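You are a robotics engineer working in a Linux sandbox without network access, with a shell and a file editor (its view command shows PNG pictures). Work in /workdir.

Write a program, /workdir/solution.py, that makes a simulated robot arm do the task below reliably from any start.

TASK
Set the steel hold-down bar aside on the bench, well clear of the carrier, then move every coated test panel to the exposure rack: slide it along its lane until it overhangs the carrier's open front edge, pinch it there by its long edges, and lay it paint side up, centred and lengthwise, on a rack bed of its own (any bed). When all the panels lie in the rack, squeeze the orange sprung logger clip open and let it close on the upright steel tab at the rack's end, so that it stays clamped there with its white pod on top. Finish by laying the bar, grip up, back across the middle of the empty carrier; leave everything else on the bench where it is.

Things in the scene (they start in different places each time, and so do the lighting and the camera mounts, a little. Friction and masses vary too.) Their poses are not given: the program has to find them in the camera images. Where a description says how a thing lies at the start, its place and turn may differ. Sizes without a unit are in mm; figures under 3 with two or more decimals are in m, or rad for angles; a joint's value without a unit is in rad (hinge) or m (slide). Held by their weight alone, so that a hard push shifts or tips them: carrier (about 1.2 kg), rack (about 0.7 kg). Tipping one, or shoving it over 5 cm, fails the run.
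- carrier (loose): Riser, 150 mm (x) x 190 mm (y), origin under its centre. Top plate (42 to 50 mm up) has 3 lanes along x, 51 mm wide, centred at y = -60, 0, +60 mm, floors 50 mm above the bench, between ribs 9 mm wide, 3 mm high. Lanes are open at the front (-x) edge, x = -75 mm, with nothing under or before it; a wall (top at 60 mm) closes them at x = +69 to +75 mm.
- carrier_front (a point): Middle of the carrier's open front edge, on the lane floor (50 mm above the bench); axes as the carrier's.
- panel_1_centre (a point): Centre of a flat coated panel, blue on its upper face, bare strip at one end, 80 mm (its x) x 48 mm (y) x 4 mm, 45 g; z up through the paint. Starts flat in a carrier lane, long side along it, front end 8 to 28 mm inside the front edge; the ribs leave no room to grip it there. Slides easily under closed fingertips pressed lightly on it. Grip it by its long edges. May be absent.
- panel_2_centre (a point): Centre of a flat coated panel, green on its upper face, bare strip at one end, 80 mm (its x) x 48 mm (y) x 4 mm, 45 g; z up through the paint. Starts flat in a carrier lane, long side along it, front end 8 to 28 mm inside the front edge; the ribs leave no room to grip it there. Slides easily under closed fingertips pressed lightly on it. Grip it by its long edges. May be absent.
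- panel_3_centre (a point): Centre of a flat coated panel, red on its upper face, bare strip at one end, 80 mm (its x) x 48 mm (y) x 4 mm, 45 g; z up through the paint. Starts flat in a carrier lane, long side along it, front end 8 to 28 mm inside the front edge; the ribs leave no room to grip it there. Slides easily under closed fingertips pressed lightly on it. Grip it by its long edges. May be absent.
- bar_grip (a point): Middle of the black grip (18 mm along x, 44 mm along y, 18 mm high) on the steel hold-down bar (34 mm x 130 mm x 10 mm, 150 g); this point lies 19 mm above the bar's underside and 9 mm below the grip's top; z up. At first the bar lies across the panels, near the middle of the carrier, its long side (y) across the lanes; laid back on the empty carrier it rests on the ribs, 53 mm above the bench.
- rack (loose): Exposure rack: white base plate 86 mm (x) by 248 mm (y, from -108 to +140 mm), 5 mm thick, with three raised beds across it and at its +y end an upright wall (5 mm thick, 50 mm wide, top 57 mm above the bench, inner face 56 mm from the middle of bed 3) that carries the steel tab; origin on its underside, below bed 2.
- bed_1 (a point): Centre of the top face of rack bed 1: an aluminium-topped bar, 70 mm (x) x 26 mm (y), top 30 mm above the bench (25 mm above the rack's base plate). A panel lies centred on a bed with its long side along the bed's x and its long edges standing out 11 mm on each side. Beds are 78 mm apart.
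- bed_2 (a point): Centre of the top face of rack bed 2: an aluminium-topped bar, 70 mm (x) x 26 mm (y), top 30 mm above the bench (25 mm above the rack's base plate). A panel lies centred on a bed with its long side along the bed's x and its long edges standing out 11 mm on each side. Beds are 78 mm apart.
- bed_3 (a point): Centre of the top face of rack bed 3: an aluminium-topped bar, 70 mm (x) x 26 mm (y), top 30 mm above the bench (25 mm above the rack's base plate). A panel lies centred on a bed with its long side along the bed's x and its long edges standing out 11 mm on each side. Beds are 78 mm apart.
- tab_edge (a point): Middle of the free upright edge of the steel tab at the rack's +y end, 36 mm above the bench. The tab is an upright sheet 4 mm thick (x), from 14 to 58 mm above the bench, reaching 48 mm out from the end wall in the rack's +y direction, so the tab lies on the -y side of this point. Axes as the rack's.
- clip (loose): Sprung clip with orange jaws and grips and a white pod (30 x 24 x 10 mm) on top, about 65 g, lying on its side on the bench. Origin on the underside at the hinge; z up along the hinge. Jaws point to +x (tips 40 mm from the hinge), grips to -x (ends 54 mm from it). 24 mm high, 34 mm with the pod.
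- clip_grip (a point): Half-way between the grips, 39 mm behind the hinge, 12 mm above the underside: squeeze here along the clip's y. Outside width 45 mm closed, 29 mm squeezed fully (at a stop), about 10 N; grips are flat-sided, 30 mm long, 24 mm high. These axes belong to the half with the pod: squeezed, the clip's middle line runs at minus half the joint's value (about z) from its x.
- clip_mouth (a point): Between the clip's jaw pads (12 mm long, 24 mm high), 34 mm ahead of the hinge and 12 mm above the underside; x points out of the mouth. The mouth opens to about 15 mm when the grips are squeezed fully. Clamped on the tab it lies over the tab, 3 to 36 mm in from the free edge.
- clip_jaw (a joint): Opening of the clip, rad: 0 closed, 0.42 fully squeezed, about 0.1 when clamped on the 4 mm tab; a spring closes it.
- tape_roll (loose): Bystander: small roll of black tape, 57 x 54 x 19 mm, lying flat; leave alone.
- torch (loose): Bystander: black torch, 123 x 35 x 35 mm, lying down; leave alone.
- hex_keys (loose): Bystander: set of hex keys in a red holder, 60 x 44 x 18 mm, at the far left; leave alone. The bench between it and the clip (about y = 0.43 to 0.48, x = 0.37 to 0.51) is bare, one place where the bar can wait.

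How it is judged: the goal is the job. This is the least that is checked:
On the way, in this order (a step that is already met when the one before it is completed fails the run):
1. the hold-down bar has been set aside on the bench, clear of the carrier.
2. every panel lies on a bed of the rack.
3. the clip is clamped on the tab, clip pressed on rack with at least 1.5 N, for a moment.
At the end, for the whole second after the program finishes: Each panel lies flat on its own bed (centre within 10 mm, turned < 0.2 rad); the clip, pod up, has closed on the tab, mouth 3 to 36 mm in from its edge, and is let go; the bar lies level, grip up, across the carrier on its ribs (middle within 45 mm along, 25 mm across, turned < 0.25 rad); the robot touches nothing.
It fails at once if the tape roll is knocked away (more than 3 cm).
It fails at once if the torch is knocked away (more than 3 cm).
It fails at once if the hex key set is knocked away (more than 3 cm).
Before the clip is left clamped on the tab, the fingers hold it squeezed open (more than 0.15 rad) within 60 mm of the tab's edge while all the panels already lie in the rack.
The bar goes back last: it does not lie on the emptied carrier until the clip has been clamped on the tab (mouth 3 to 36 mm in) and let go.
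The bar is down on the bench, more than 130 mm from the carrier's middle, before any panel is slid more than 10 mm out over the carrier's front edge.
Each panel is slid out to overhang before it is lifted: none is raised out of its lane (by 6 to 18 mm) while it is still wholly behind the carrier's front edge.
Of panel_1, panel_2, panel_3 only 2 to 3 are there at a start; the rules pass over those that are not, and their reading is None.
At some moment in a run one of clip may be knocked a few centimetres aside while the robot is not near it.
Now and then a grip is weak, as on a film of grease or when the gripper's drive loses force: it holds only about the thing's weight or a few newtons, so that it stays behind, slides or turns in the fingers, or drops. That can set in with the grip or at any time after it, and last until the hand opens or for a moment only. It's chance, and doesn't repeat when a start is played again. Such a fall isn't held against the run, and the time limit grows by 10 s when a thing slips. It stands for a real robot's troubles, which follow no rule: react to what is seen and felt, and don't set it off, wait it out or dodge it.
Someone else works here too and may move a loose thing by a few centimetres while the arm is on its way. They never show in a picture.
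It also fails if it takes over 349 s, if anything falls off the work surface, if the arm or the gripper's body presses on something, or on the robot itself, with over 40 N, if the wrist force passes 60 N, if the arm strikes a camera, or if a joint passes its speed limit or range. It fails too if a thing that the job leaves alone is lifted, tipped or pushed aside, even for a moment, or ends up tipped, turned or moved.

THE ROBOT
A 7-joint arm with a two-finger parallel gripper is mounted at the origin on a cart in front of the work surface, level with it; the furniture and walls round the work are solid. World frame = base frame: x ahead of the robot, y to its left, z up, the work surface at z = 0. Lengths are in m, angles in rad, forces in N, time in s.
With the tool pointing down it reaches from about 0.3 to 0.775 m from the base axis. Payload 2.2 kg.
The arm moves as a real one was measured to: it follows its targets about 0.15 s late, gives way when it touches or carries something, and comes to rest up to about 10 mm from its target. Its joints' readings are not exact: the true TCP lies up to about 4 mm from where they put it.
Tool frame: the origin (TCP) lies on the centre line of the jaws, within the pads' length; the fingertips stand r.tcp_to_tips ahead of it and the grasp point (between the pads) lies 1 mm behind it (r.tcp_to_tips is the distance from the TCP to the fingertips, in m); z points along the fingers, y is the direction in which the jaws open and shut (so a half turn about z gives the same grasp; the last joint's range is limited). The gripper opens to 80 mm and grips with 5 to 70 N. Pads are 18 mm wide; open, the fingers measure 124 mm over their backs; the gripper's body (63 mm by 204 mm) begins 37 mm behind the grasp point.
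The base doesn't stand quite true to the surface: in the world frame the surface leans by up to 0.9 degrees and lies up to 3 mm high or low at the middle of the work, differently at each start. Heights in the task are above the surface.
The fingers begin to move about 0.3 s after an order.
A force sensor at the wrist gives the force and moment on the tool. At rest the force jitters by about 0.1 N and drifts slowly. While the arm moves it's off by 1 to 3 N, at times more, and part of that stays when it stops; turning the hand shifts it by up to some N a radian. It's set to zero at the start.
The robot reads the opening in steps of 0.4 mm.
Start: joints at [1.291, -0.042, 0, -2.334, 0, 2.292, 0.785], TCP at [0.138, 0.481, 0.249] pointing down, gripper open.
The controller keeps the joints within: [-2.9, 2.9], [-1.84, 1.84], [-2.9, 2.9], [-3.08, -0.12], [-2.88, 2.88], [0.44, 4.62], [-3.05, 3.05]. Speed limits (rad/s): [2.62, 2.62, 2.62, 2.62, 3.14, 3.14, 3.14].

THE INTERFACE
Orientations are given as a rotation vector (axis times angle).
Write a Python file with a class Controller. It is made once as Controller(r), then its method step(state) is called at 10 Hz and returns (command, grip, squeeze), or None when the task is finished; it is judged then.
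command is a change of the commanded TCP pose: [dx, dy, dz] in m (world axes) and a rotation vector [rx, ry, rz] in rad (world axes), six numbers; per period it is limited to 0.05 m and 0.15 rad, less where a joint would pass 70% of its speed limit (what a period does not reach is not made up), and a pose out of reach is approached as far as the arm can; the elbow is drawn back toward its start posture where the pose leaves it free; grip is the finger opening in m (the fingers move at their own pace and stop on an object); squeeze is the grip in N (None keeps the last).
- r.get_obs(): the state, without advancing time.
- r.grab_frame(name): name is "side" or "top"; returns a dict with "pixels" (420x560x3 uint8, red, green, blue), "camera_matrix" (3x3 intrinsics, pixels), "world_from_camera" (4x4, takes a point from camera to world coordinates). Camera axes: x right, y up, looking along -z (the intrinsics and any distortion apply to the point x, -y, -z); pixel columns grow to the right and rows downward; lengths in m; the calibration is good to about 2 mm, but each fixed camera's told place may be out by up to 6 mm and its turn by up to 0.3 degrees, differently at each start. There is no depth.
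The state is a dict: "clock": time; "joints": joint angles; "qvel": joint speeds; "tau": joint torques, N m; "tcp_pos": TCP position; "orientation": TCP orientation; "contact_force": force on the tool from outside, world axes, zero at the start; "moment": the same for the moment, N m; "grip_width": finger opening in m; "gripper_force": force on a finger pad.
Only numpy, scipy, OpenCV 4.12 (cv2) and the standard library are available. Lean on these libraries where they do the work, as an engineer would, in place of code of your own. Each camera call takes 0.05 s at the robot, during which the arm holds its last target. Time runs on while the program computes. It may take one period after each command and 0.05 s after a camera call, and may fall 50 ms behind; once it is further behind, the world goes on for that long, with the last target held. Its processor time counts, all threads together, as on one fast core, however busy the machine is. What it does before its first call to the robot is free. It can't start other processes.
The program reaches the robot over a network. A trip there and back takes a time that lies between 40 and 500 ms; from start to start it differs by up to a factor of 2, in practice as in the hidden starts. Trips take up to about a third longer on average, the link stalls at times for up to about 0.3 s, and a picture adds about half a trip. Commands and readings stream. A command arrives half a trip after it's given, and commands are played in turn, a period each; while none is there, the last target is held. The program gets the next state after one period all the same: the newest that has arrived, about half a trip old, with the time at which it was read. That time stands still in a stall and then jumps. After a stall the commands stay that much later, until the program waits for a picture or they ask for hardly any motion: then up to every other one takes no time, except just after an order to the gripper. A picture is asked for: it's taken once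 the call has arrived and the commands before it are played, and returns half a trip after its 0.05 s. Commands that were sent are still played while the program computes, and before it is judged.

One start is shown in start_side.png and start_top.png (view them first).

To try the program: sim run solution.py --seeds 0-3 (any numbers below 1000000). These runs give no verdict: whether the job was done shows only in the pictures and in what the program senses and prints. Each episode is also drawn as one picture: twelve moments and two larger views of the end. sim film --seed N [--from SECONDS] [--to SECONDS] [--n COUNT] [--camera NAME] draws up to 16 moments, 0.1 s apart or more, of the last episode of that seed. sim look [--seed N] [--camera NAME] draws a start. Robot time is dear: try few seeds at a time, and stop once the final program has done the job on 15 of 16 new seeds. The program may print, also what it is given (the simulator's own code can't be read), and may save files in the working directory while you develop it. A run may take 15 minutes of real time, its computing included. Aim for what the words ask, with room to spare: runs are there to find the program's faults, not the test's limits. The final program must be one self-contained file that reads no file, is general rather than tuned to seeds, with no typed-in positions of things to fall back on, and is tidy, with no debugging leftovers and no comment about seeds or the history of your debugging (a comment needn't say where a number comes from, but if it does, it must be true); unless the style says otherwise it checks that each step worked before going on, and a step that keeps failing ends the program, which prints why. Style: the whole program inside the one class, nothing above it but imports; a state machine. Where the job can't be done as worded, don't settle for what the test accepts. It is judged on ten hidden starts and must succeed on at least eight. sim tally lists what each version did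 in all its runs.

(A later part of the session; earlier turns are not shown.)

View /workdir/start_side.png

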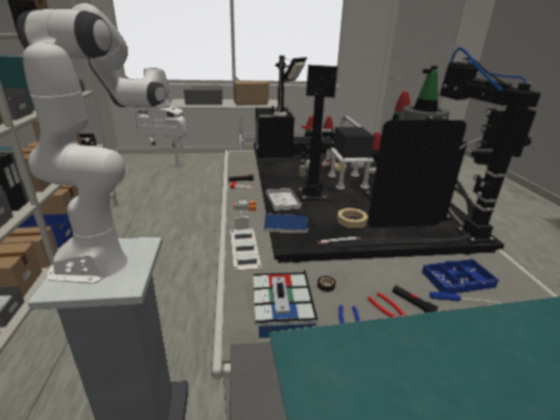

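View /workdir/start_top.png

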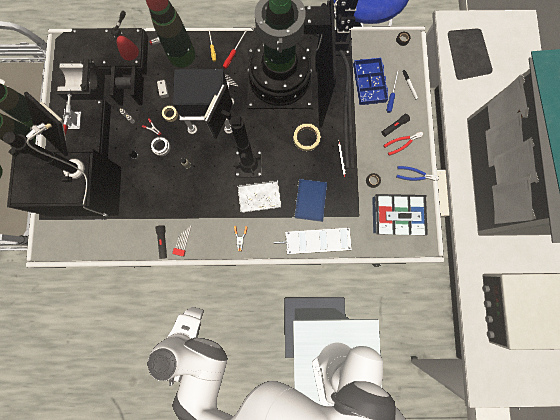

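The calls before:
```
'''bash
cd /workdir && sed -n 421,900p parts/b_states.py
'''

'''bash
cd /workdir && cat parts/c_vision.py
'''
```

```text
                   for yaw in (0, 0.8, -0.8, np.pi / 2)]
        presses = [hand for hand in presses if self.turnable(hand) and self.headroom(hand, 0.002, name) > 0]
        angles = self.poses["rack"][5] + np.pi + np.array([0, 1, -1, 2, -2, 3, -3, 4, -4, 5, -5, 6]) * np.pi / 6
        directions = [np.array([np.cos(angle), np.sin(angle), 0]) for angle in angles]
        for distance in np.arange(0.012, 0.13, 0.012):
            directions = [way for way in directions if panel[0] + way[0] * distance > 0.378
                          and not self.inside_something(outline + way * distance, name)]
            for way in directions:
                # Dragging is not exact, so the panel must be grippable a little short of the aim as well.
                ends = [np.r_[panel[:3] + way * reach, 0, 0, panel[5]] for reach in (distance, distance - 0.006)]
                for end in ends:
                    end[2] = self.supports(name, end)[0]
                if all(self.stray_panel_grip(name, end, (0.06,)) for end in ends):
                    for hand in presses:
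                        if all(self.headroom(hand + np.r_[way * distance * share, 0, 0, 0], 0.002, name) > 0 for share in (0.5, 1)):
                            return hand, way[:2], distance
        raise self.Failed("it can neither be gripped nor dragged clear")

    def clip_grip(self, clip):
        """A grip on the clip's handles, as deep and upright as the hand has room for, or None."""
        beside, depth, _ = self.mouth_on_tab(clip)
        on_tab = abs(beside) < 0.006 and depth > -0.004     # then it cannot be moved by its pod instead
        for roll in (0, 0.1, -0.1) + (0.2, -0.2, 0.3, -0.3) * bool(on_tab):
            for height in (0.018, 0.0235):
                at = (-0.039, 0, height)
                hand = self.hand_for(clip, at, np.pi, roll)
                fingertips = self.point(hand, [-0.009, 0.009] * 2, [-0.043, -0.043, 0.043, 0.043], [0] * 4)
                bare = on_tab or not map_coordinates(self.clutter, self.cells(fingertips).T, order=0).any()
                if bare and self.turnable(hand) and self.headroom(hand, 0.066, "clip") > 0:
                    return self.Grip(hand, at, np.pi, 0.062)
        return None

    def clip_travel_height(self, end):
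        """Low, so that a fall does no harm, unless the way to a pose leads over the rack."""
        way = np.linspace(self.hand(), end, 10)
        outline = np.vstack([self.point(self.pose_in(hand), [0.04, 0.04, -0.05, -0.05], [-0.012, 0.012, -0.04, 0.04], [0] * 4)
                             for hand in way])
        x, y, _ = self.local(self.poses["rack"], outline).T
        return self.held.at[2] + (0.07 if ((y < 0.15) | ((y < self.TAB_EDGE + 0.01) & (abs(x) < 0.04))).any() else 0.038)

    def cells(self, points):
        """Where points lie on the map of the strip."""
        return (points[:, :2] - np.array(self.STRIP)[:, 0]) / 0.002

    def mark(self, name, pose, cluttered):
        """Note on the map of the strip that a thing's place is taken or has become bare."""
        corners = self.cells(self.point(pose, *self.boxes[name].reshape(-1, 3).T))
        outline = cv2.convexHull(np.round(corners).astype(np.int32)[:, ::-1].copy())
        cv2.fillConvexPoly(self.clutter, outline, int(cluttered))
        if not cluttered:
            cv2.polylines(self.clutter, [outline], True, 0, 7)

    def bare_spot(self, name, candidates, preferred_y):
        """Of some poses, the one that leaves a thing most bare bench around it, near a preferred y."""
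        distance = cv2.distanceTransform(1 - self.clutter, cv2.DIST_L2, 5) * 0.002
        low, high = self.boxes[name].min((0, 1)), self.boxes[name].max((0, 1))
        footprint = np.array([(x, y, 0) for x in np.linspace(low[0], high[0], 9) for y in np.linspace(low[1], high[1], 9)])

        def margin(pose):
            return map_coordinates(distance, self.cells(self.point(pose, *footprint.T)).T, order=1, mode="nearest").min()

        spot = max(candidates, key=lambda pose: min(margin(pose), 0.04) - 0.04 * abs(pose[1] - preferred_y), default=None)
        if spot is None or margin(spot) < 0.003:
            raise self.Failed("there is no bare bench to put it on")
        return spot

    def bar_spot(self):
        """A bare place across the strip, beyond the room that the clip needs at the tab."""
        first = self.point(self.poses["rack"], 0, self.TAB_EDGE)[1] + 0.125
        return self.bare_spot("bar", [np.array([0.447, y, 0, 0, 0, np.pi / 2 + turn])
                                      for y in np.arange(first, 0.56, 0.005) for turn in (0, -0.25, 0.25)], 0.47)

    # ------------------------------------------------------------------ handling

    def look(self):
        """Let the arm come to rest and take pictures."""
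        yield from self.wait(4)
        for _ in range(12):
            before = self.obs["tcp_pos"]
            yield
            if np.linalg.norm(self.obs["tcp_pos"] - before) < 0.001 and np.abs(self.obs["qvel"]).max() < 0.06:
                break
        self.take_pictures()
        if self.held:
            self.poses[self.held.name] = self.held_pose()

    def look_from_afar(self):
        """Take pictures with the empty hand drawn back from the bench, so that it hides nothing."""
        here = self.hand()
        y = np.clip(here[1], 0.19, 0.4) if here[1] > 0.15 else -0.19
        yaw = np.pi if here[5] > 2 and y > 0 else 0
        yield from self.travel(np.array([0.27, y, self.TRAVEL_HEIGHT + 0.01, 0, 0, yaw]))
        yield from self.look()

    def hover(self, target, height, names, travel_height=TRAVEL_HEIGHT):
        """Go to a height above a target pose of the hand and check that the things it depends on have not moved."""
        for _ in range(3):
            aim = target()
            yield from self.travel(aim + (0, 0, height, 0, 0, 0), travel_height)
            yield from self.look()
            doubtful = [name for name in names if not self.track(name)]
            if doubtful and self.held:
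                self.follow(doubtful[0])
            elif doubtful:
                yield from self.look_from_afar()
                self.locate_all()
                yield from self.travel(target() + (0, 0, height, 0, 0, 0), travel_height)
            change = target() - aim
            if np.linalg.norm(change[:3]) < 0.008 and abs(self.wrap(change[5], np.pi)) < 0.15:
                return
        raise self.Failed("the target does not keep still")

    def touch(self, hand, tolerance, landmark=None, relax=True):
        """Lower the fingertips onto a surface at about a pose; returns the force before they met it.

        A landmark is a surface of known height, which tells the height of the bench.
        """
        if (yield from self.feel(hand + (0, 0, tolerance + 0.004, 0, 0, 0), 0.04, 4.0)):
            raise self.Failed("something is in the way")
        yield from self.settle(0.003)
        unloaded = self.obs["contact_force"].copy()
        if not (yield from self.feel(hand - (0, 0, tolerance + 0.008, 0, 0, 0), 0.012, 2.0, relax)):
            raise self.Failed("the fingertips met nothing")
        if abs(self.hand()[2] - hand[2]) > tolerance:
            raise self.Failed(f"the fingertips met something {1000 * (self.hand()[2] - hand[2]):.0f} mm off the expected height")
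        if landmark:
            self.touches[landmark] = self.obs["tcp_pos"] - (0, 0, hand[2])
            self.calibrate()
        return unloaded

    def drag(self, direction, distance, unloaded):
        """Move the fingertips along a level direction while pressing down lightly."""
        start = self.obs["tcp_pos"][:2].copy()
        for _ in range(3):      # friction makes the arm stop short, so the rest follows in shorter strokes
            left = distance - (self.obs["tcp_pos"][:2] - start) @ direction
            if left < 0.002:
                return
            origin, ticks = self.goal[:2].copy(), int(left / 0.003) + 2
            for tick in range(1, ticks + 7):
                force = self.obs["contact_force"] - unloaded
                if abs(force[:2] @ direction) > 7:
                    raise self.Failed("the panel is stuck")
                self.goal[:2] = origin + direction * left * self.ease(tick / ticks)
                self.goal[2] += np.clip(0.00012 * (force[2] - 4.0), -0.0006, 0.001)
                yield

    def grasp(self, name, grip, width, squeeze, way_out=None):
        """Lower the open hand to a grip, close it and lift; a grip that feels or looks weak is made again."""
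        pose, self.squeeze = self.poses[name].copy(), squeeze
        yield from self.fingers(grip.opening)
        blocked = yield from self.feel(grip.hand + (0, 0, 0.02, 0, 0, 0), 0.05, 4.0)
        if not blocked:
            yield from self.settle(0.002)
            blocked = yield from self.feel(grip.hand, 0.02, 2.5)
        if not blocked:
            yield from self.settle()
        if self.hand()[2] - grip.hand[2] > 0.004:
            raise self.Failed("the fingers landed on something")
        for _ in range(3):
            self.trimming = self.TOUCHING
            yield from self.fingers(0.0)
            closed = self.obs["grip_width"]
            if closed < width - 0.003 or (self.firm() and closed > width + 0.007):
                raise self.Failed(f"the fingers closed to {1000 * closed:.0f} mm, not {1000 * width:.0f} mm")
            if self.firm():
                # The jaws centre the thing and, if they close fully, square it up; along the pads it stays where it was.
                turn = np.round(grip.turn / (np.pi / 2)) * np.pi / 2 if closed < width + 0.0015 else grip.turn
                jaws, at = np.array([-np.sin(turn), np.cos(turn), 0]), self.local(pose, self.hand())
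                self.held = self.Held(name, at - jaws * (jaws @ (at - grip.at)), turn, closed)
                self.boxes[name] = self.build_boxes(name, 0.42 * self.squeezing_clip())
                if way_out is not None:
                    yield from self.rise(0.008)
                    if (yield from self.feel(self.hand() + np.r_[way_out, 0, 0, 0], 0.03)):
                        raise self.Failed("it is caught between the beds")
                    return
                yield from self.rise(0.018)
                if self.firm() and name in self.PANELS:
                    yield from self.look()
                if self.firm() and not (name in self.PANELS and self.droop() > 0.15):
                    self.mark(name, pose, False)
                    return
                yield from self.feel(grip.hand, 0.03, 4.0)
                yield from self.settle(0.002)
            print(f"{self.obs['clock']:.1f} s: the grip on {name} is weak; gripping again.")
            yield from self.release(grip.opening)
        raise self.Failed("the grip stays weak")

    def carry_bar(self, pose):
        """Carry the bar lengthwise along the middle of the strip to above a pose."""
        start, height = self.hand(), self.held.at[2] + 0.083
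        stations = [y for y in (-0.1, 0.3) if min(start[1], pose[1]) < y < max(start[1], pose[1])]
        if stations:
            way = [self.hand_to_place(np.array([0.45, y, 0.083, 0, 0, 0]), np.pi / 3)
                   for y in sorted(stations, key=lambda y: abs(y - start[1]))]
            end = self.hand_to_place(np.r_[pose[:2], 0.083, pose[3:]], way[-1][5])
            yield from self.rise(height - start[2])
            yield from self.move(*way, end)
        yield from self.travel(self.hand_to_place(pose) + (0, 0, 0.03, 0, 0, 0), height)

    def put_down(self, pose, opening):
        """Lower the held thing onto its place and let go."""
        hand = self.hand_to_place(pose)
        if not (yield from self.feel(hand + (0, 0, 0.009, 0, 0, 0), 0.04, 3.0)):
            yield from self.settle(0.0015)
            yield from self.feel(hand - (0, 0, 0.012, 0, 0, 0), 0.012, 2.0)
        if self.hand()[2] - hand[2] > 0.004 and self.held.name != "bar":
            # It has turned in the fingers: ease the grip, so that it levels out as it is pressed down.
            self.squeeze = 13 if self.squeezing_clip() else 5
            yield from self.wait(5)
            yield from self.feel(hand - (0, 0, 0.002, 0, 0, 0), 0.014, 4.0)
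        if not -0.009 < self.hand()[2] - hand[2] < 0.013:
            self.squeeze = 30
            raise self.Failed(f"it came to rest {1000 * (self.hand()[2] - hand[2]):.0f} mm off the expected height")
        yield from self.release(opening)

    def release(self, opening):
        self.let_go()
        self.trimming = self.TOUCHING
        yield from self.fingers(opening)

    def let_go(self):
        """Stop following the held thing through the arm; it is expected where the hand has it now."""
        if self.held:
            self.poses[self.held.name] = self.held_pose() * (1, 1, 1, 0, 0, 1)
            self.boxes[self.held.name] = self.build_boxes(self.held.name)
            self.unsettled.add(self.held.name)
        self.held = None

    def fingers(self, opening):
        """Order an opening and wait until the fingers have reached it or stopped on something."""
        self.opening = opening
        readings = {}
        for _ in range(35):
            readings[self.obs["clock"]] = self.obs["grip_width"]    # a reading repeats while the link stalls
            widths = list(readings.values())[-4:]
            if abs(widths[-1] - opening) < 0.0012 or (len(readings) > 12 and np.ptp(widths) < 0.0005):
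                return
            yield

    # ------------------------------------------------------------------ arm motion

    def hand_in_world(self):
        rotation = Rotation.from_rotvec(self.obs["orientation"]) * Rotation.from_euler("x", np.pi)
        pose = np.r_[self.obs["tcp_pos"], rotation.as_euler("xyz")]
        pose[5] = self.neutral_yaw(pose) + self.wrap(pose[5] - self.neutral_yaw(pose))
        return pose

    def bench_level(self, pose):
        """What turns a pose over the bench into one in the world, when added to it."""
        return np.eye(6)[2] * (self.world_from_bench(self.calibration[12:])[2] @ [pose[0], pose[1], 0, 1])

    def hand(self):
        """The hand's measured pose over the bench; with all angles 0 it points down, jaws along y."""
        pose = self.hand_in_world()
        return pose - self.bench_level(pose)

    def command(self):
        """The step toward the goal, with a slowly learnt trim that takes out the arm's sag and friction."""
        turn = Rotation.from_euler("xyz", self.goal[3:]) * Rotation.from_euler("x", np.pi)
        self.recent_goals.append((self.goal[:3].copy(), turn))
        self.recent_trims.append(self.trim.copy())
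        oldest, oldest_turn = self.recent_goals[0]
        slow = np.linalg.norm(oldest - self.goal[:3]) < 0.03 and (oldest_turn * turn.inv()).magnitude() < 0.1
        if slow and np.linalg.norm(self.obs["contact_force"]) < 8:
            # The readings lag, so they are held against the nearest recent goal, less the trim still on its way.
            actual = Rotation.from_rotvec(self.obs["orientation"]).inv()
            error = np.r_[min((position - self.obs["tcp_pos"] for position, _ in self.recent_goals), key=np.linalg.norm),
                          min(((rotation * actual).as_rotvec() for _, rotation in self.recent_goals), key=np.linalg.norm)]
            error -= self.trim - self.recent_trims[0]
            error[:3] *= self.trimming
            limit = np.repeat([0.004, 0.02], 3)
            self.trim = np.clip(self.trim + 0.4 * np.clip(error, -limit, limit), -3.5 * limit, 3.5 * limit)
        position, rotation = self.sent
        shift = self.goal[:3] + self.trim[:3] - position
        spin = (Rotation.from_rotvec(self.trim[3:]) * turn * rotation.inv()).as_rotvec()
        shift *= min(1, 0.045 / (np.linalg.norm(shift) + 1e-9))
        spin *= min(1, 0.14 / (np.linalg.norm(spin) + 1e-9))
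        self.sent = position + shift, Rotation.from_rotvec(spin) * rotation
        return np.r_[shift, spin]

    @staticmethod
    def ease(share):
        share = min(share, 1.0)
        return share * share * (3 - 2 * share)

    @staticmethod
    def wait(ticks):
        for _ in range(ticks):
            yield

    def move(self, *hands, speed=0.2):
        """Move the goal smoothly through some poses of the hand."""
        self.trimming = self.FREE
        path = np.array([self.goal] + [hand + self.bench_level(hand) for hand in hands])
        legs = np.diff(path, axis=0)
        times = np.r_[0, np.cumsum(1e-6 + np.maximum(np.linalg.norm(legs[:, :3], axis=1) / speed,
                                                     np.linalg.norm(legs[:, 3:], axis=1) / 0.8))]
        ticks = int(10 * times[-1]) + 3
        for tick in range(1, ticks + 1):
            self.goal = np.array([np.interp(times[-1] * self.ease(tick / ticks), times, values) for values in path.T])
            yield

    def rise(self, height):
        """Go straight up, and wait until the hand really has."""
        start, top = self.goal - self.bench_level(self.goal), self.hand()[2] + height
        yield from self.move(np.r_[start[:2], top, start[3:]], speed=0.1)
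        for _ in range(12):
            if self.hand()[2] > top - 0.004 - 0.25 * height:
                return
            yield

    def travel(self, hand, height=TRAVEL_HEIGHT):
        """Go to a pose: straight if it is close, otherwise up, over at a safe height, and down."""
        start = self.goal - self.bench_level(self.goal)
        if np.linalg.norm(hand[:2] - start[:2]) > (0.04 if self.held is None else 0.02) or abs(hand[5] - start[5]) > 0.5:
            if start[2] < height - 0.004:
                yield from self.rise(height - self.hand()[2])
            yield from self.move(np.r_[hand[:2], max(height, hand[2]), hand[3:]])
            if hand[2] > height - 0.001:
                return
            yield from self.wait(2)
        yield from self.move(hand, speed=0.09)

    def settle(self, tolerance=0.001):
        """Wait, for a limited time, until the hand is at the goal."""
        for _ in range(20):
            error = self.hand_in_world() - self.goal
            if np.linalg.norm(error[:3]) < tolerance and np.abs(error[3:]).max() < 12 * tolerance:
                return
            yield

    def feel(self, hand, speed, threshold=3.0, relax=True):
        """Move straight toward a pose until a force opposes it; True if one did."""
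        start, end = self.goal.copy(), hand + self.bench_level(hand)
        length = np.linalg.norm(end[:3] - start[:3])
        direction = (end[:3] - start[:3]) / (length + 1e-9)
        ticks, tick, felt = int(10 * max(length / speed, np.linalg.norm(end[3:] - start[3:]) / 0.3)) + 1, 0, 0
        unloaded = self.obs["contact_force"].copy()
        self.trimming = self.FREE if speed > 0.015 else self.LEVEL
        while tick < ticks + 4:
            opposing = (unloaded - self.obs["contact_force"]) @ direction
            felt = felt + 1 if opposing > threshold else 0
            if felt >= 3 or opposing > 3 * threshold:
                if relax:
                    self.goal[:3] += direction * min(0, (self.obs["tcp_pos"] - self.goal[:3]) @ direction + 0.001)
                self.trimming = self.TOUCHING
                return True
            if not felt:
                tick += 1
                self.goal = start + (end - start) * min(tick / ticks, 1)
                unloaded += 0.1 * (self.obs["contact_force"] - unloaded) * (opposing < threshold / 2)
            yield
        return False
```

```text
    # ------------------------------------------------------------------ cameras and calibration

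    def camera(self, name, correction):
        """Projection matrix of a camera from world coordinates, with a correction of its told pose."""
        intrinsics, told = self.told[name]
        turn = Rotation.from_rotvec(correction[3:]).as_matrix() @ told[:3, :3]
        return intrinsics @ np.diag([1, -1, -1]) @ turn.T @ np.c_[np.eye(3), -told[:3, 3] - correction[:3]]

    @staticmethod
    def world_from_bench(lean):
        shear = np.eye(4)
        shear[2] = lean[1], lean[2], 1, lean[0] - 0.45 * lean[1]
        return shear

    @staticmethod
    def project(matrix, points):
        image = points @ matrix[:, :3].T + matrix[:, 3]
        return image[..., :2] / image[..., 2:]

    @staticmethod
    def unproject(matrix, pixel, height):
        """The point at a given height that is seen at a pixel."""
        x, y, w = np.linalg.solve(np.c_[matrix[:, :2], matrix[:, 2] * height + matrix[:, 3]], [*pixel, 1])
        return np.array([x / w, y / w, height])

    def view(self, name):
        """Projection matrix of a calibrated camera from bench coordinates."""
        correction = self.calibration[:6] if name == "top" else self.calibration[6:12]
        return self.camera(name, correction) @ self.world_from_bench(self.calibration[12:])

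    def calibrate(self):
        """Fit both cameras' pose errors and the bench's lean to all that was seen and touched."""
        spread = np.r_[[0.0035] * 3, [0.003] * 3, [0.0035] * 3, [0.003] * 3, 0.003, 0.008, 0.008]

        def residuals(x):
            top, side, bench = self.camera("top", x[:6]), self.camera("side", x[6:12]), self.world_from_bench(x[12:])
            out = [x / spread]
            out += [(self.project(top, point) - pixel) / 0.25 for point, pixel in self.cap_sightings.values()]
            out += [(self.project(side @ bench, self.unproject(top @ bench, in_top, height)) - in_side) / 0.25
                    for height, in_top, in_side in self.ties.values()]
            out += [[(bench[2] @ [px, py, 0, 1] - pz) / 0.0007] for px, py, pz in self.touches.values()]
            return np.concatenate(out)

        pixels = {name: self.project(self.view("top"), pose[:3]) for name, pose in self.poses.items()}
        self.calibration = least_squares(residuals, self.calibration, x_scale=spread, loss="soft_l1",
                                         f_scale=2, max_nfev=8).x
        for name, pose in self.poses.items():
            pose[:3] = self.unproject(self.view("top"), pixels[name], pose[2])

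    def link_frames(self, joints):
        frames, frame = [], np.eye(4)
        for (a, d, twist), angle in zip(self.LINKS, joints):
            link = np.eye(4)
            link[:3, :3] = Rotation.from_euler("XZ", [twist * np.pi / 2, angle]).as_matrix()
            link[:3, 3] = [a, 0, 0] + d * link[:3, 2]
            frame = frame @ link
            frames.append(frame)
        return frames

    def sight_cap(self, pixels):
        """Measure the wrist's cap in a top picture and note it for the calibration."""
        wrist = self.link_frames(np.r_[self.obs["joints"][:6], 0])[6]
        centre = wrist[:3, 3] + self.CAP_OFFSET * wrist[:3, 2]
        axes = (wrist[:3, :3] @ Rotation.from_rotvec([0, self.CAP_SLANT, 0]).as_matrix())[:, :2]
        angles = np.linspace(0, 2 * np.pi, 48, endpoint=False)
        rays = np.c_[np.cos(angles), np.sin(angles)]
        matrix, grey, shift = self.camera("top", self.calibration[:6]), pixels.mean(2), np.zeros(2)

        def sample(radii):
            uv = self.project(matrix, centre + (shift + rays[:, None] * radii[:, None]) @ axes.T)
            return map_coordinates(grey, [uv[..., 1], uv[..., 0]], order=1)

        for reach in (0.014, 0.008, 0.006):
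            offsets = np.linspace(-reach, reach, 49)
            dark, profiles = np.median(sample(np.array([0.01, 0.02]))), sample(self.CAP_RADIUS + offsets)
            outside = np.median(profiles[:, -12:], axis=1)
            good = (outside > dark + 40) & (profiles[:, 0] < dark + 30)
            if good.sum() < 24:
                return
            edges = offsets[np.argmax(profiles > (outside[:, None] + dark) / 2, axis=1)] - reach / 48
            circle = least_squares(lambda s: rays[good] @ s - edges[good], np.zeros(2), loss="soft_l1", f_scale=0.001)
            shift = shift + circle.x
        if np.median(np.abs(circle.fun)) < 0.0012:
            self.cap_sightings[tuple(np.round(centre / 0.05))] = centre, self.project(matrix, centre + axes @ shift)

    def arm_mask(self, name):
        """The pixels of a camera that the arm does not cover."""
        matrix = self.camera(name, self.calibration[:6] if name == "top" else self.calibration[6:12])
        frames = self.link_frames(self.obs["joints"])
        free = np.ones(self.pictures[name].shape[:2], np.uint8)
        ball = np.array([(x, y, z) for x in (-1, 0, 1) for y in (-1, 0, 1) for z in (-1, 0, 1) if x or y or z])
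        ball = ball / np.linalg.norm(ball, axis=1)[:, None]

        def at(link, *point):
            return frames[link][:3, :3] @ point + frames[link][:3, 3]

        hulls = [np.vstack([a + radius * ball, b + radius * ball]) for a, b, radius in (
            (at(1, 0, 0, 0), at(2, 0, 0, 0), 0.09), (at(3, 0, 0, -0.05), at(3, 0, 0, 0.05), 0.09),
            (at(3, 0, 0, 0), at(4, 0, 0, -0.2), 0.075), (at(4, 0, 0.03, -0.2), at(4, 0, 0.08, 0), 0.065),
            (at(4, 0, 0.08, 0), at(4, 0, -0.01, 0), 0.065), (at(5, 0, 0, 0), at(6, 0, 0, 0), 0.06),
            (at(6, 0, 0, -0.04), at(6, 0, 0, 0.09), 0.055))]
        half = self.obs["grip_width"] / 2
        for box in ((-0.032, 0.032, -0.104, 0.104, -0.135, -0.06), (-0.022, 0.022, -0.102, 0.102, -0.06, -0.037),
                    (-0.011, 0.011, half, half + 0.02, -0.04, 0.008), (-0.011, 0.011, -half - 0.02, -half, -0.04, 0.008)):
            hulls.append(Rotation.from_rotvec(self.obs["orientation"]).apply(self.corners(box)) + self.obs["tcp_pos"])
        for hull in hulls:
            cv2.fillConvexPoly(free, cv2.convexHull(np.round(self.project(matrix, hull)).astype(np.int32)), 0)
        return cv2.erode(free, np.ones((3, 3), np.uint8)) > 0

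    def take_pictures(self):
        """Take a picture with each camera; the arm must be at rest."""
        for name in ("top", "side"):
            frame = self.robot.grab_frame(name)
            self.told[name] = frame["camera_matrix"], frame["world_from_camera"]
            pixels = frame["pixels"].astype(np.float32)
            if name == "top":
                self.obs = self.robot.get_obs()
                self.sight_cap(pixels)
                pixels = cv2.GaussianBlur(pixels, (0, 0), 0.7)
            if name not in self.brightness:
                strip = np.stack(np.meshgrid(np.linspace(0.39, 0.51, 13), np.linspace(-0.1, 0.7, 80), 0), -1)
                u, v = np.round(self.project(self.view(name), strip.reshape(-1, 3))).astype(int).T
                self.brightness[name] = float(np.median(pixels[v, u].mean(1)))
            self.pictures[name] = pixels / self.brightness[name]
        self.calibrate()
        self.unhidden = {name: self.arm_mask(name) for name in self.pictures}
        self.map_clutter()

    def map_clutter(self):
        """Note, in 2 mm cells, where the strip is not bare bench; what the arm hides is kept."""
        cells = np.stack(np.meshgrid(*(np.arange(*span, 0.002) for span in self.STRIP), 0.01, indexing="ij"), -1)[:, :, 0]
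        uv = self.project(self.view("top"), cells).astype(np.float32)
        colours = cv2.remap(self.pictures["top"], uv, None, cv2.INTER_LINEAR)
        seen = cv2.remap(self.unhidden["top"].view(np.uint8), uv, None, cv2.INTER_NEAREST) > 0
        if self.clutter is None:
            self.clutter, self.bench_colour = np.ones(seen.shape, np.uint8), np.median(colours[seen], axis=0)
        self.clutter[seen] = np.abs(colours[seen] - self.bench_colour).max(1) > 0.18

    # ------------------------------------------------------------------ finding things

    @staticmethod
    def corners(box):
        return np.array([(x, y, z) for x in box[0:2] for y in box[2:4] for z in box[4:6]], float)

    def build_boxes(self, name, opening=0.0):
        """Corners of a thing's boxes in its own frame; the clip's halves swing by half its opening each."""
        halves = (1, -1, 1, -1, -1, 1, -1, 1, 1) if name == "clip" else [0] * len(self.SHAPES[name])
        return np.array([Rotation.from_euler("z", sum(box[7:]) + half * opening / 2).apply(self.corners(box) / 1000)
                         for box, half in zip(self.SHAPES[name], halves)])

    @staticmethod
    def point(pose, x, y=0.0, z=0.0):
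        """Bench coordinates of a point given in a thing's frame."""
        return Rotation.from_euler("xyz", pose[3:]).apply(np.transpose([x, y, z])) + pose[:3]

    @staticmethod
    def local(pose, point):
        """A point of the bench's frame in a thing's frame."""
        return Rotation.from_euler("xyz", pose[3:]).inv().apply(point[..., :3] - pose[:3])

    @staticmethod
    def wrap(angle, period=2 * np.pi):
        return (angle + period / 2) % period - period / 2

    def likeness(self, colours, look):
        """How much (0 to 1) each colour has a look."""
        if look == "light":
            return np.clip((colours.min(-1) - 1.03) / 0.12, 0, 1)
        if look == "dark":
            return np.clip((0.95 - colours.max(-1)) / 0.2, 0, 1)
        hue, saturation, value = cv2.split(cv2.cvtColor(colours, cv2.COLOR_RGB2HSV))
        low, high = self.HUES[look]
        return np.clip((saturation - 0.17) / 0.13, 0, 1) * ((hue - low) % 360 < high - low) * (value > 0.5)

    def search(self, name, area, height, yaws, cameras=("top", "side")):
        """The best level pose of a thing in an area, and its score; each spot is read from the first camera that sees it."""
        step, border = 0.0025, 68
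        xs, ys = (np.arange(low - border * step, high + border * step, step) for low, high in area)
        size = len(xs) - 2 * border, len(ys) - 2 * border
        layers, maps, probes = {}, {}, ([], [])
        for x0, x1, y0, y1, z, look in self.PATCHES[name]:
            if z not in layers:
                grid = np.stack(np.meshgrid(xs, ys, height + z / 1000, indexing="ij"), -1)[:, :, 0]
                colours, seen = np.zeros(grid.shape, np.float32), np.zeros(grid.shape[:2], bool)
                for camera in cameras[::-1]:
                    uv = self.project(self.view(camera), grid).astype(np.float32)
                    free = cv2.remap(self.unhidden[camera].view(np.uint8), uv, None, cv2.INTER_NEAREST) > 0
                    colours[free] = cv2.remap(self.pictures[camera], uv, None, cv2.INTER_LINEAR)[free]
                    seen |= free
                layers[z] = colours, seen
            if (z, look) not in maps:
                colours, seen = layers[z]
                match = self.likeness(colours, look.lstrip("-"))
                maps[z, look] = np.where(seen, 1 - match if look[0] == "-" else match, 0.65).astype(np.float32)
            spots = [(x, y) for x in np.linspace(x0, x1, 1 + min(int(x1 - x0) // 8 + (x1 > x0), 3))
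                     for y in np.linspace(y0, y1, 1 + min(int(y1 - y0) // 12 + (y1 > y0), 7))]
            probes[look == self.PATCHES[name][0][5]].append((maps[z, look], np.array(spots) / 1000))
        on_bench = (xs[border:-border, None] < self.FURNITURE[0, 0] - 0.01) | (ys[border:-border] < self.FURNITURE[0, 2])
        best = -1.0, None
        for yaw in yaws:
            turn = np.array([[np.cos(yaw), np.sin(yaw)], [-np.sin(yaw), np.cos(yaw)]])
            sums = np.zeros((2, *size), np.float32)
            for part, group in zip(sums, probes):
                for values, spots in group:
                    for i, j in np.round(spots @ turn / step).astype(int) + border:
                        part += values[i:i + size[0], j:j + size[1]] * np.float32(1 / len(spots) / len(group))
            total = cv2.GaussianBlur(sums[0] * sums[1], (0, 0), 0.6) * on_bench
            i, j = np.unravel_index(total.argmax(), size)
            if total[i, j] > best[0]:
                best = float(total[i, j]), np.array([xs[i + border], ys[j + border], height, 0, 0, yaw])
        return best

    def faces(self, name, pose, matrix):
        """A thing's faces that look at a camera: (drawing order, outline in pixels, (thing, material, upward))."""
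        eye = -np.linalg.solve(matrix[:, :3], matrix[:, 3])
        boxes = self.boxes[name] @ Rotation.from_euler("xyz", pose[3:]).as_matrix().T + pose[:3]
        outlines, centres = self.project(matrix, boxes), boxes.mean(1)
        middles = boxes[:, self.FACES].mean(2)
        normals = middles - centres[:, None]
        upward = normals[..., 2] > 0.7 * np.linalg.norm(normals, axis=2)
        distances = np.linalg.norm(centres - eye, axis=1)
        base = self.layer.get(name, 0.0)
        return [((base + self.SHAPES[name][b][4] / 1000, -distances[b]), outlines[b, self.FACES[f]],
                 (name, self.SHAPES[name][b][6], bool(upward[b, f])))
                for b, f in zip(*np.nonzero(((eye - middles) * normals).sum(2) > 0))]

    def render(self, faces, labels, window, camera):
        """The share of each pixel of a window that each label covers, blurred like the camera's picture."""
        fine, (u0, v0, u1, v1) = 4, window
        canvas = np.full(((v1 - v0) * fine, (u1 - u0) * fine), 255, np.uint8)
        for _, outline, label in sorted(faces, key=lambda face: face[0]):
            outline = ((outline - (u0, v0) + 0.5) * fine - 0.5) * 16
            cv2.fillConvexPoly(canvas, np.round(outline).astype(np.int32), labels.get(label, 255), cv2.LINE_8, 4)
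        shares = [cv2.resize(cv2.compare(canvas, index, cv2.CMP_EQ), (u1 - u0, v1 - v0), interpolation=cv2.INTER_AREA)
                  for index in range(len(labels))]
        return cv2.GaussianBlur(np.dstack(shares).astype(np.float32) / 255, (0, 0), self.BLUR[camera])

    def comparison(self, name, pose, camera):
        """Prepare to compare a thing near a pose with a picture.

        Returns a function that draws the thing among its neighbours at the pixels that count, those
        pixels' colours, the background's there, and the expected colour of each label; or None.
        """
        matrix, picture = self.view(camera), self.pictures[camera]
        own = self.faces(name, pose, matrix)
        outline = np.vstack([face[1] for face in own])
        u0, v0 = np.maximum(outline.min(0).astype(int) - 8, 0)
        u1, v1 = np.minimum(outline.max(0).astype(int) + 9, picture.shape[1::-1])
        window = u0, v0, u1, v1
        others = [face for other, at in self.poses.items() if other != name for face in self.faces(other, at, matrix)
                  if (face[1].max(0) > (u0, v0)).all() and (face[1].min(0) < (u1, v1)).all()]
        labels = {label: index for index, label in enumerate(dict.fromkeys(face[2] for face in own + others))}
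        shares = self.render(own + others, labels, window, camera)
        mine = shares[..., [label[0] == name for label in labels]].sum(2) > 0.3
        free, seen = self.unhidden[camera][v0:v1, u0:u1], picture[v0:v1, u0:u1]
        if (mine & free).sum() < max(0.2 * mine.sum(), 15):
            return None
        used = (cv2.dilate(mine.view(np.uint8), np.ones((5, 5), np.uint8)) > 0) & free
        bare = ((cv2.dilate(shares.sum(2), np.ones((3, 3), np.uint8)) < 0.1) & free).astype(np.float32)
        background = ((cv2.GaussianBlur(seen * bare[..., None], (0, 0), 1.5) + 1e-4)
                      / (cv2.GaussianBlur(bare, (0, 0), 1.5)[..., None] + 1e-4))
        expected = np.array([np.multiply(self.COLOURS[material], 1 if upward else 0.55) for _, material, upward in labels])
        return (lambda at: self.render(self.faces(name, at, matrix) + others, labels, window, camera)[used],
                seen[used], background[used], expected)

    def refine(self, name, pose, free=(0, 1, 5), cameras=("top", "side")):
        """Fit the chosen pose coordinates of a thing by drawing it and comparing with the pictures."""
        pose = np.array(pose, float)
        steps = np.array([0.0015, 0.0015, 0.002, 0.05, 0.04, 0.025])
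        self.layer = {other: at[2] for other, at in {**self.poses, name: pose}.items()}
        for iteration in range(8):
            if iteration % 3 == 0:
                comparisons = [c for c in (self.comparison(name, pose, camera) for camera in cameras) if c]
            normal, gradient = np.eye(len(free)) * 0.01, np.zeros(len(free))
            for draw, seen, background, expected in comparisons:
                shares, weights = draw(pose), np.ones((len(seen), 1))
                target = seen - (1 - shares.sum(1, keepdims=True)) * background
                for _ in range(2):
                    colours = np.linalg.solve(shares.T @ (weights * shares) + 4 * np.eye(len(expected)),
                                              shares.T @ (weights * target) + 4 * expected)
                    error = target - shares @ colours
                    weights = 1 / (1 + (error ** 2).mean(1, keepdims=True) / 0.2 ** 2)
                slopes = []
                for index in free:
                    nudge = np.eye(6)[index] * steps[index]
                    change = (draw(pose + nudge) - draw(pose - nudge)) / 2
                    slopes.append(change @ colours - change.sum(1, keepdims=True) * background)
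                slopes = np.array(slopes)
                normal += np.einsum("ipc,jpc->ij", slopes * weights, slopes)
                gradient += np.einsum("ipc,pc->i", slopes * weights, error)
            update = np.clip(np.linalg.solve(normal, gradient), -2.5, 2.5)
            pose[list(free)] += update * steps[list(free)]
            if np.abs(update).max() < 0.12:
                break
        return pose

    def seen_from_top(self, name, pose):
        """Whether the arm hides little of a thing from the top camera."""
        corners = self.point(pose, *self.boxes[name].reshape(-1, 3).T)
        return map_coordinates(self.unhidden["top"], self.project(self.view("top"), corners).T[::-1], order=0).mean() > 0.7

    @staticmethod
    def around(point, reach):
        return (point[0] - reach, point[0] + reach), (point[1] - reach, point[1] + reach)

    def search_near(self, name):
        old = self.poses[name]
        swing = 0.8 if name == "clip" else 0.4
        return self.search(name, self.around(old, 0.065), old[2], old[5] + np.arange(-swing, swing + 0.01, 0.08))

    def track(self, name):
        """Check on a thing near where it was, and update its pose if the view is good; False if it is in doubt."""
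        old = self.poses[name]
        in_lane = name in self.PANELS and self.lane_of(old) is not None
        score, found = self.search_near(name)
        stayed = self.search(name, self.around(old, 0.005), old[2], old[5] + np.array([-0.08, 0, 0.08]))[0] > 0.85 * score
        start = old if stayed else np.r_[found[:3], old[3:5], found[5]]
        if self.seen_from_top(name, start):
            if score < (0.25 if in_lane else 0.5):      # the bar may hide much of a panel in its lane
                return False
            self.poses[name] = self.refine(name, start, cameras=("top",))
            return True
        # The blurred side view shows whether a thing has moved, and how far out a panel is, but little more.
        if in_lane and score > 0.45:
            self.poses[name] = self.refine(name, start)
            return self.lane_of(self.poses[name]) is not None
        return stayed and score > 0.25

    def follow(self, name):
        """Update the pose of a thing that has moved, from a view that the arm partly hides."""
        score, found = self.search_near(name)
        if score < 0.25:
            raise self.Failed(f"the {name} is not to be seen")
        self.poses[name] = self.refine(name, found)

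    def locate(self, name):
        """Find a thing in a clear view; one that was let go or has gone may lie anywhere, at any height and tilt."""
        if not self.track(name):
            yaws = np.arange(0, np.pi if name == "bar" else 2 * np.pi, 0.05 if name in ("carrier", "rack") else 0.12)
            score, found = self.search(name, self.WORK_AREA, 0.02, yaws, ("top",))
            if score < (0.4 if name in self.PANELS else 0.55):
                raise self.Failed(f"the {name} is not to be seen")
            self.poses[name] = found
        elif name not in self.unsettled:
            return
        self.unsettled.discard(name)
        # The top camera gives a line of sight, the side camera the height along it.
        pose = self.poses[name]
        pixel = self.project(self.view("top"), pose[:3])
        heights = np.arange(0, 0.07, 0.005)
        scores = np.array([self.search(name, self.around(self.unproject(self.view("top"), pixel, height), 0.002),
                                       height, [pose[5]], ("side",))[0] for height in heights])
        height = np.average(heights, weights=scores >= 0.85 * scores.max())
        pose = np.r_[self.unproject(self.view("top"), pixel, height), 0, 0, pose[5]]
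        pose = self.refine(name, self.refine(name, pose, range(6)), range(6))
        support = min(self.supports(name, pose), key=lambda level: abs(level - pose[2]))
        if np.abs(pose[3:5]).max() < (0.22 if name in self.PANELS else 0.16) and abs(support - pose[2]) < 0.007:
            pose = self.refine(name, np.r_[pose[:2], support, 0, 0, pose[5]], cameras=("top",))
        self.poses[name] = pose

    def locate_all(self):
        for name in list(self.poses):
            self.locate(name)
        self.find_panels_in_lanes()

    def supports(self, name, pose):
        """The heights at which a level thing can rest at a place."""
        x, y, _ = np.abs(self.local(self.poses["carrier"], pose))
        if x < 0.08 and y < 0.1 and name != "carrier":
            return [0.053 if name == "bar" else 0.05]
        x, y, _ = self.local(self.poses["rack"], pose)
        return [0.005, 0.03] if abs(x) < 0.043 and -0.108 < y < 0.14 and name != "rack" else [0.0]

    def droop(self):
        """How far (rad) the held panel or clip has swung down in the fingers, as the side camera sees its far end."""
        name, at, pose = self.held.name, self.held.at, self.held_pose()
        if name == "clip":
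            look, marks = "orange", [(0.037, y, z) for y in (-0.0105, 0.0105) for z in (0.003, 0.012, 0.021)]
        else:
            look, marks = name, [(x, y, 0.004) for x in (0.026, 0.035) for y in np.linspace(-0.022, 0.022, 7)]
        angles = np.arange(-0.25, 0.9, 0.025)
        swung = np.array([Rotation.from_euler("y", angle).apply(marks - at) + at for angle in angles])
        uv = self.project(self.view("side"), self.point(pose, *swung.reshape(-1, 3).T)).reshape(len(angles), -1, 2)
        uv = uv.astype(np.float32)
        seen = cv2.remap(self.unhidden["side"].view(np.uint8), uv, None, cv2.INTER_NEAREST)
        scores = (self.likeness(cv2.remap(self.pictures["side"], uv, None, cv2.INTER_LINEAR), look) * seen).mean(1)
        if at[0] > -0.015 or seen.mean() < 0.3 or scores.max() < 0.1:
            return 0.0      # it is held near its middle, or the hand hides it
        return np.average(angles, weights=scores >= 0.85 * scores.max())

    def clip_offset(self):
        """How far, along the rack's x, the side camera sees the held clip from where the arm says it is."""
        expected = self.held_pose()
        seen = self.refine("clip", expected, (0, 1), ("side",))
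        rack = self.refine("rack", self.poses["rack"], cameras=("side",))
        return self.local(rack, seen)[0] - self.local(self.poses["rack"], expected)[0]

    def find_panels_in_lanes(self):
        carrier = self.poses["carrier"]
        for name in self.PANELS:
            if name not in self.poses:
                score, found = self.search(name, self.around(carrier, 0.085), 0.05, [carrier[5]])
                if score > 0.27 and self.lane_of(found) is not None:
                    self.poses[name] = self.refine(name, found, cameras=("top",))

    def tie_cameras(self, name, marks):
        """Calibrate the side camera on some points of a thing that lies on the bench in clear view."""
        top = self.poses[name] = self.refine(name, self.poses[name], cameras=("top",))
        _, side = self.search(name, self.around(top, 0.025), 0.0, [top[5]], ("side",))
        side = self.refine(name, side, (0, 1, 5) if name in ("carrier", "rack") else (0, 1), ("side",))
        for index, mark in enumerate(marks):
            self.ties[name, index] = (mark[2], self.project(self.view("top"), self.point(top, *mark)),
                                      self.project(self.view("side"), self.point(side, *mark)))
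        self.calibrate()
```

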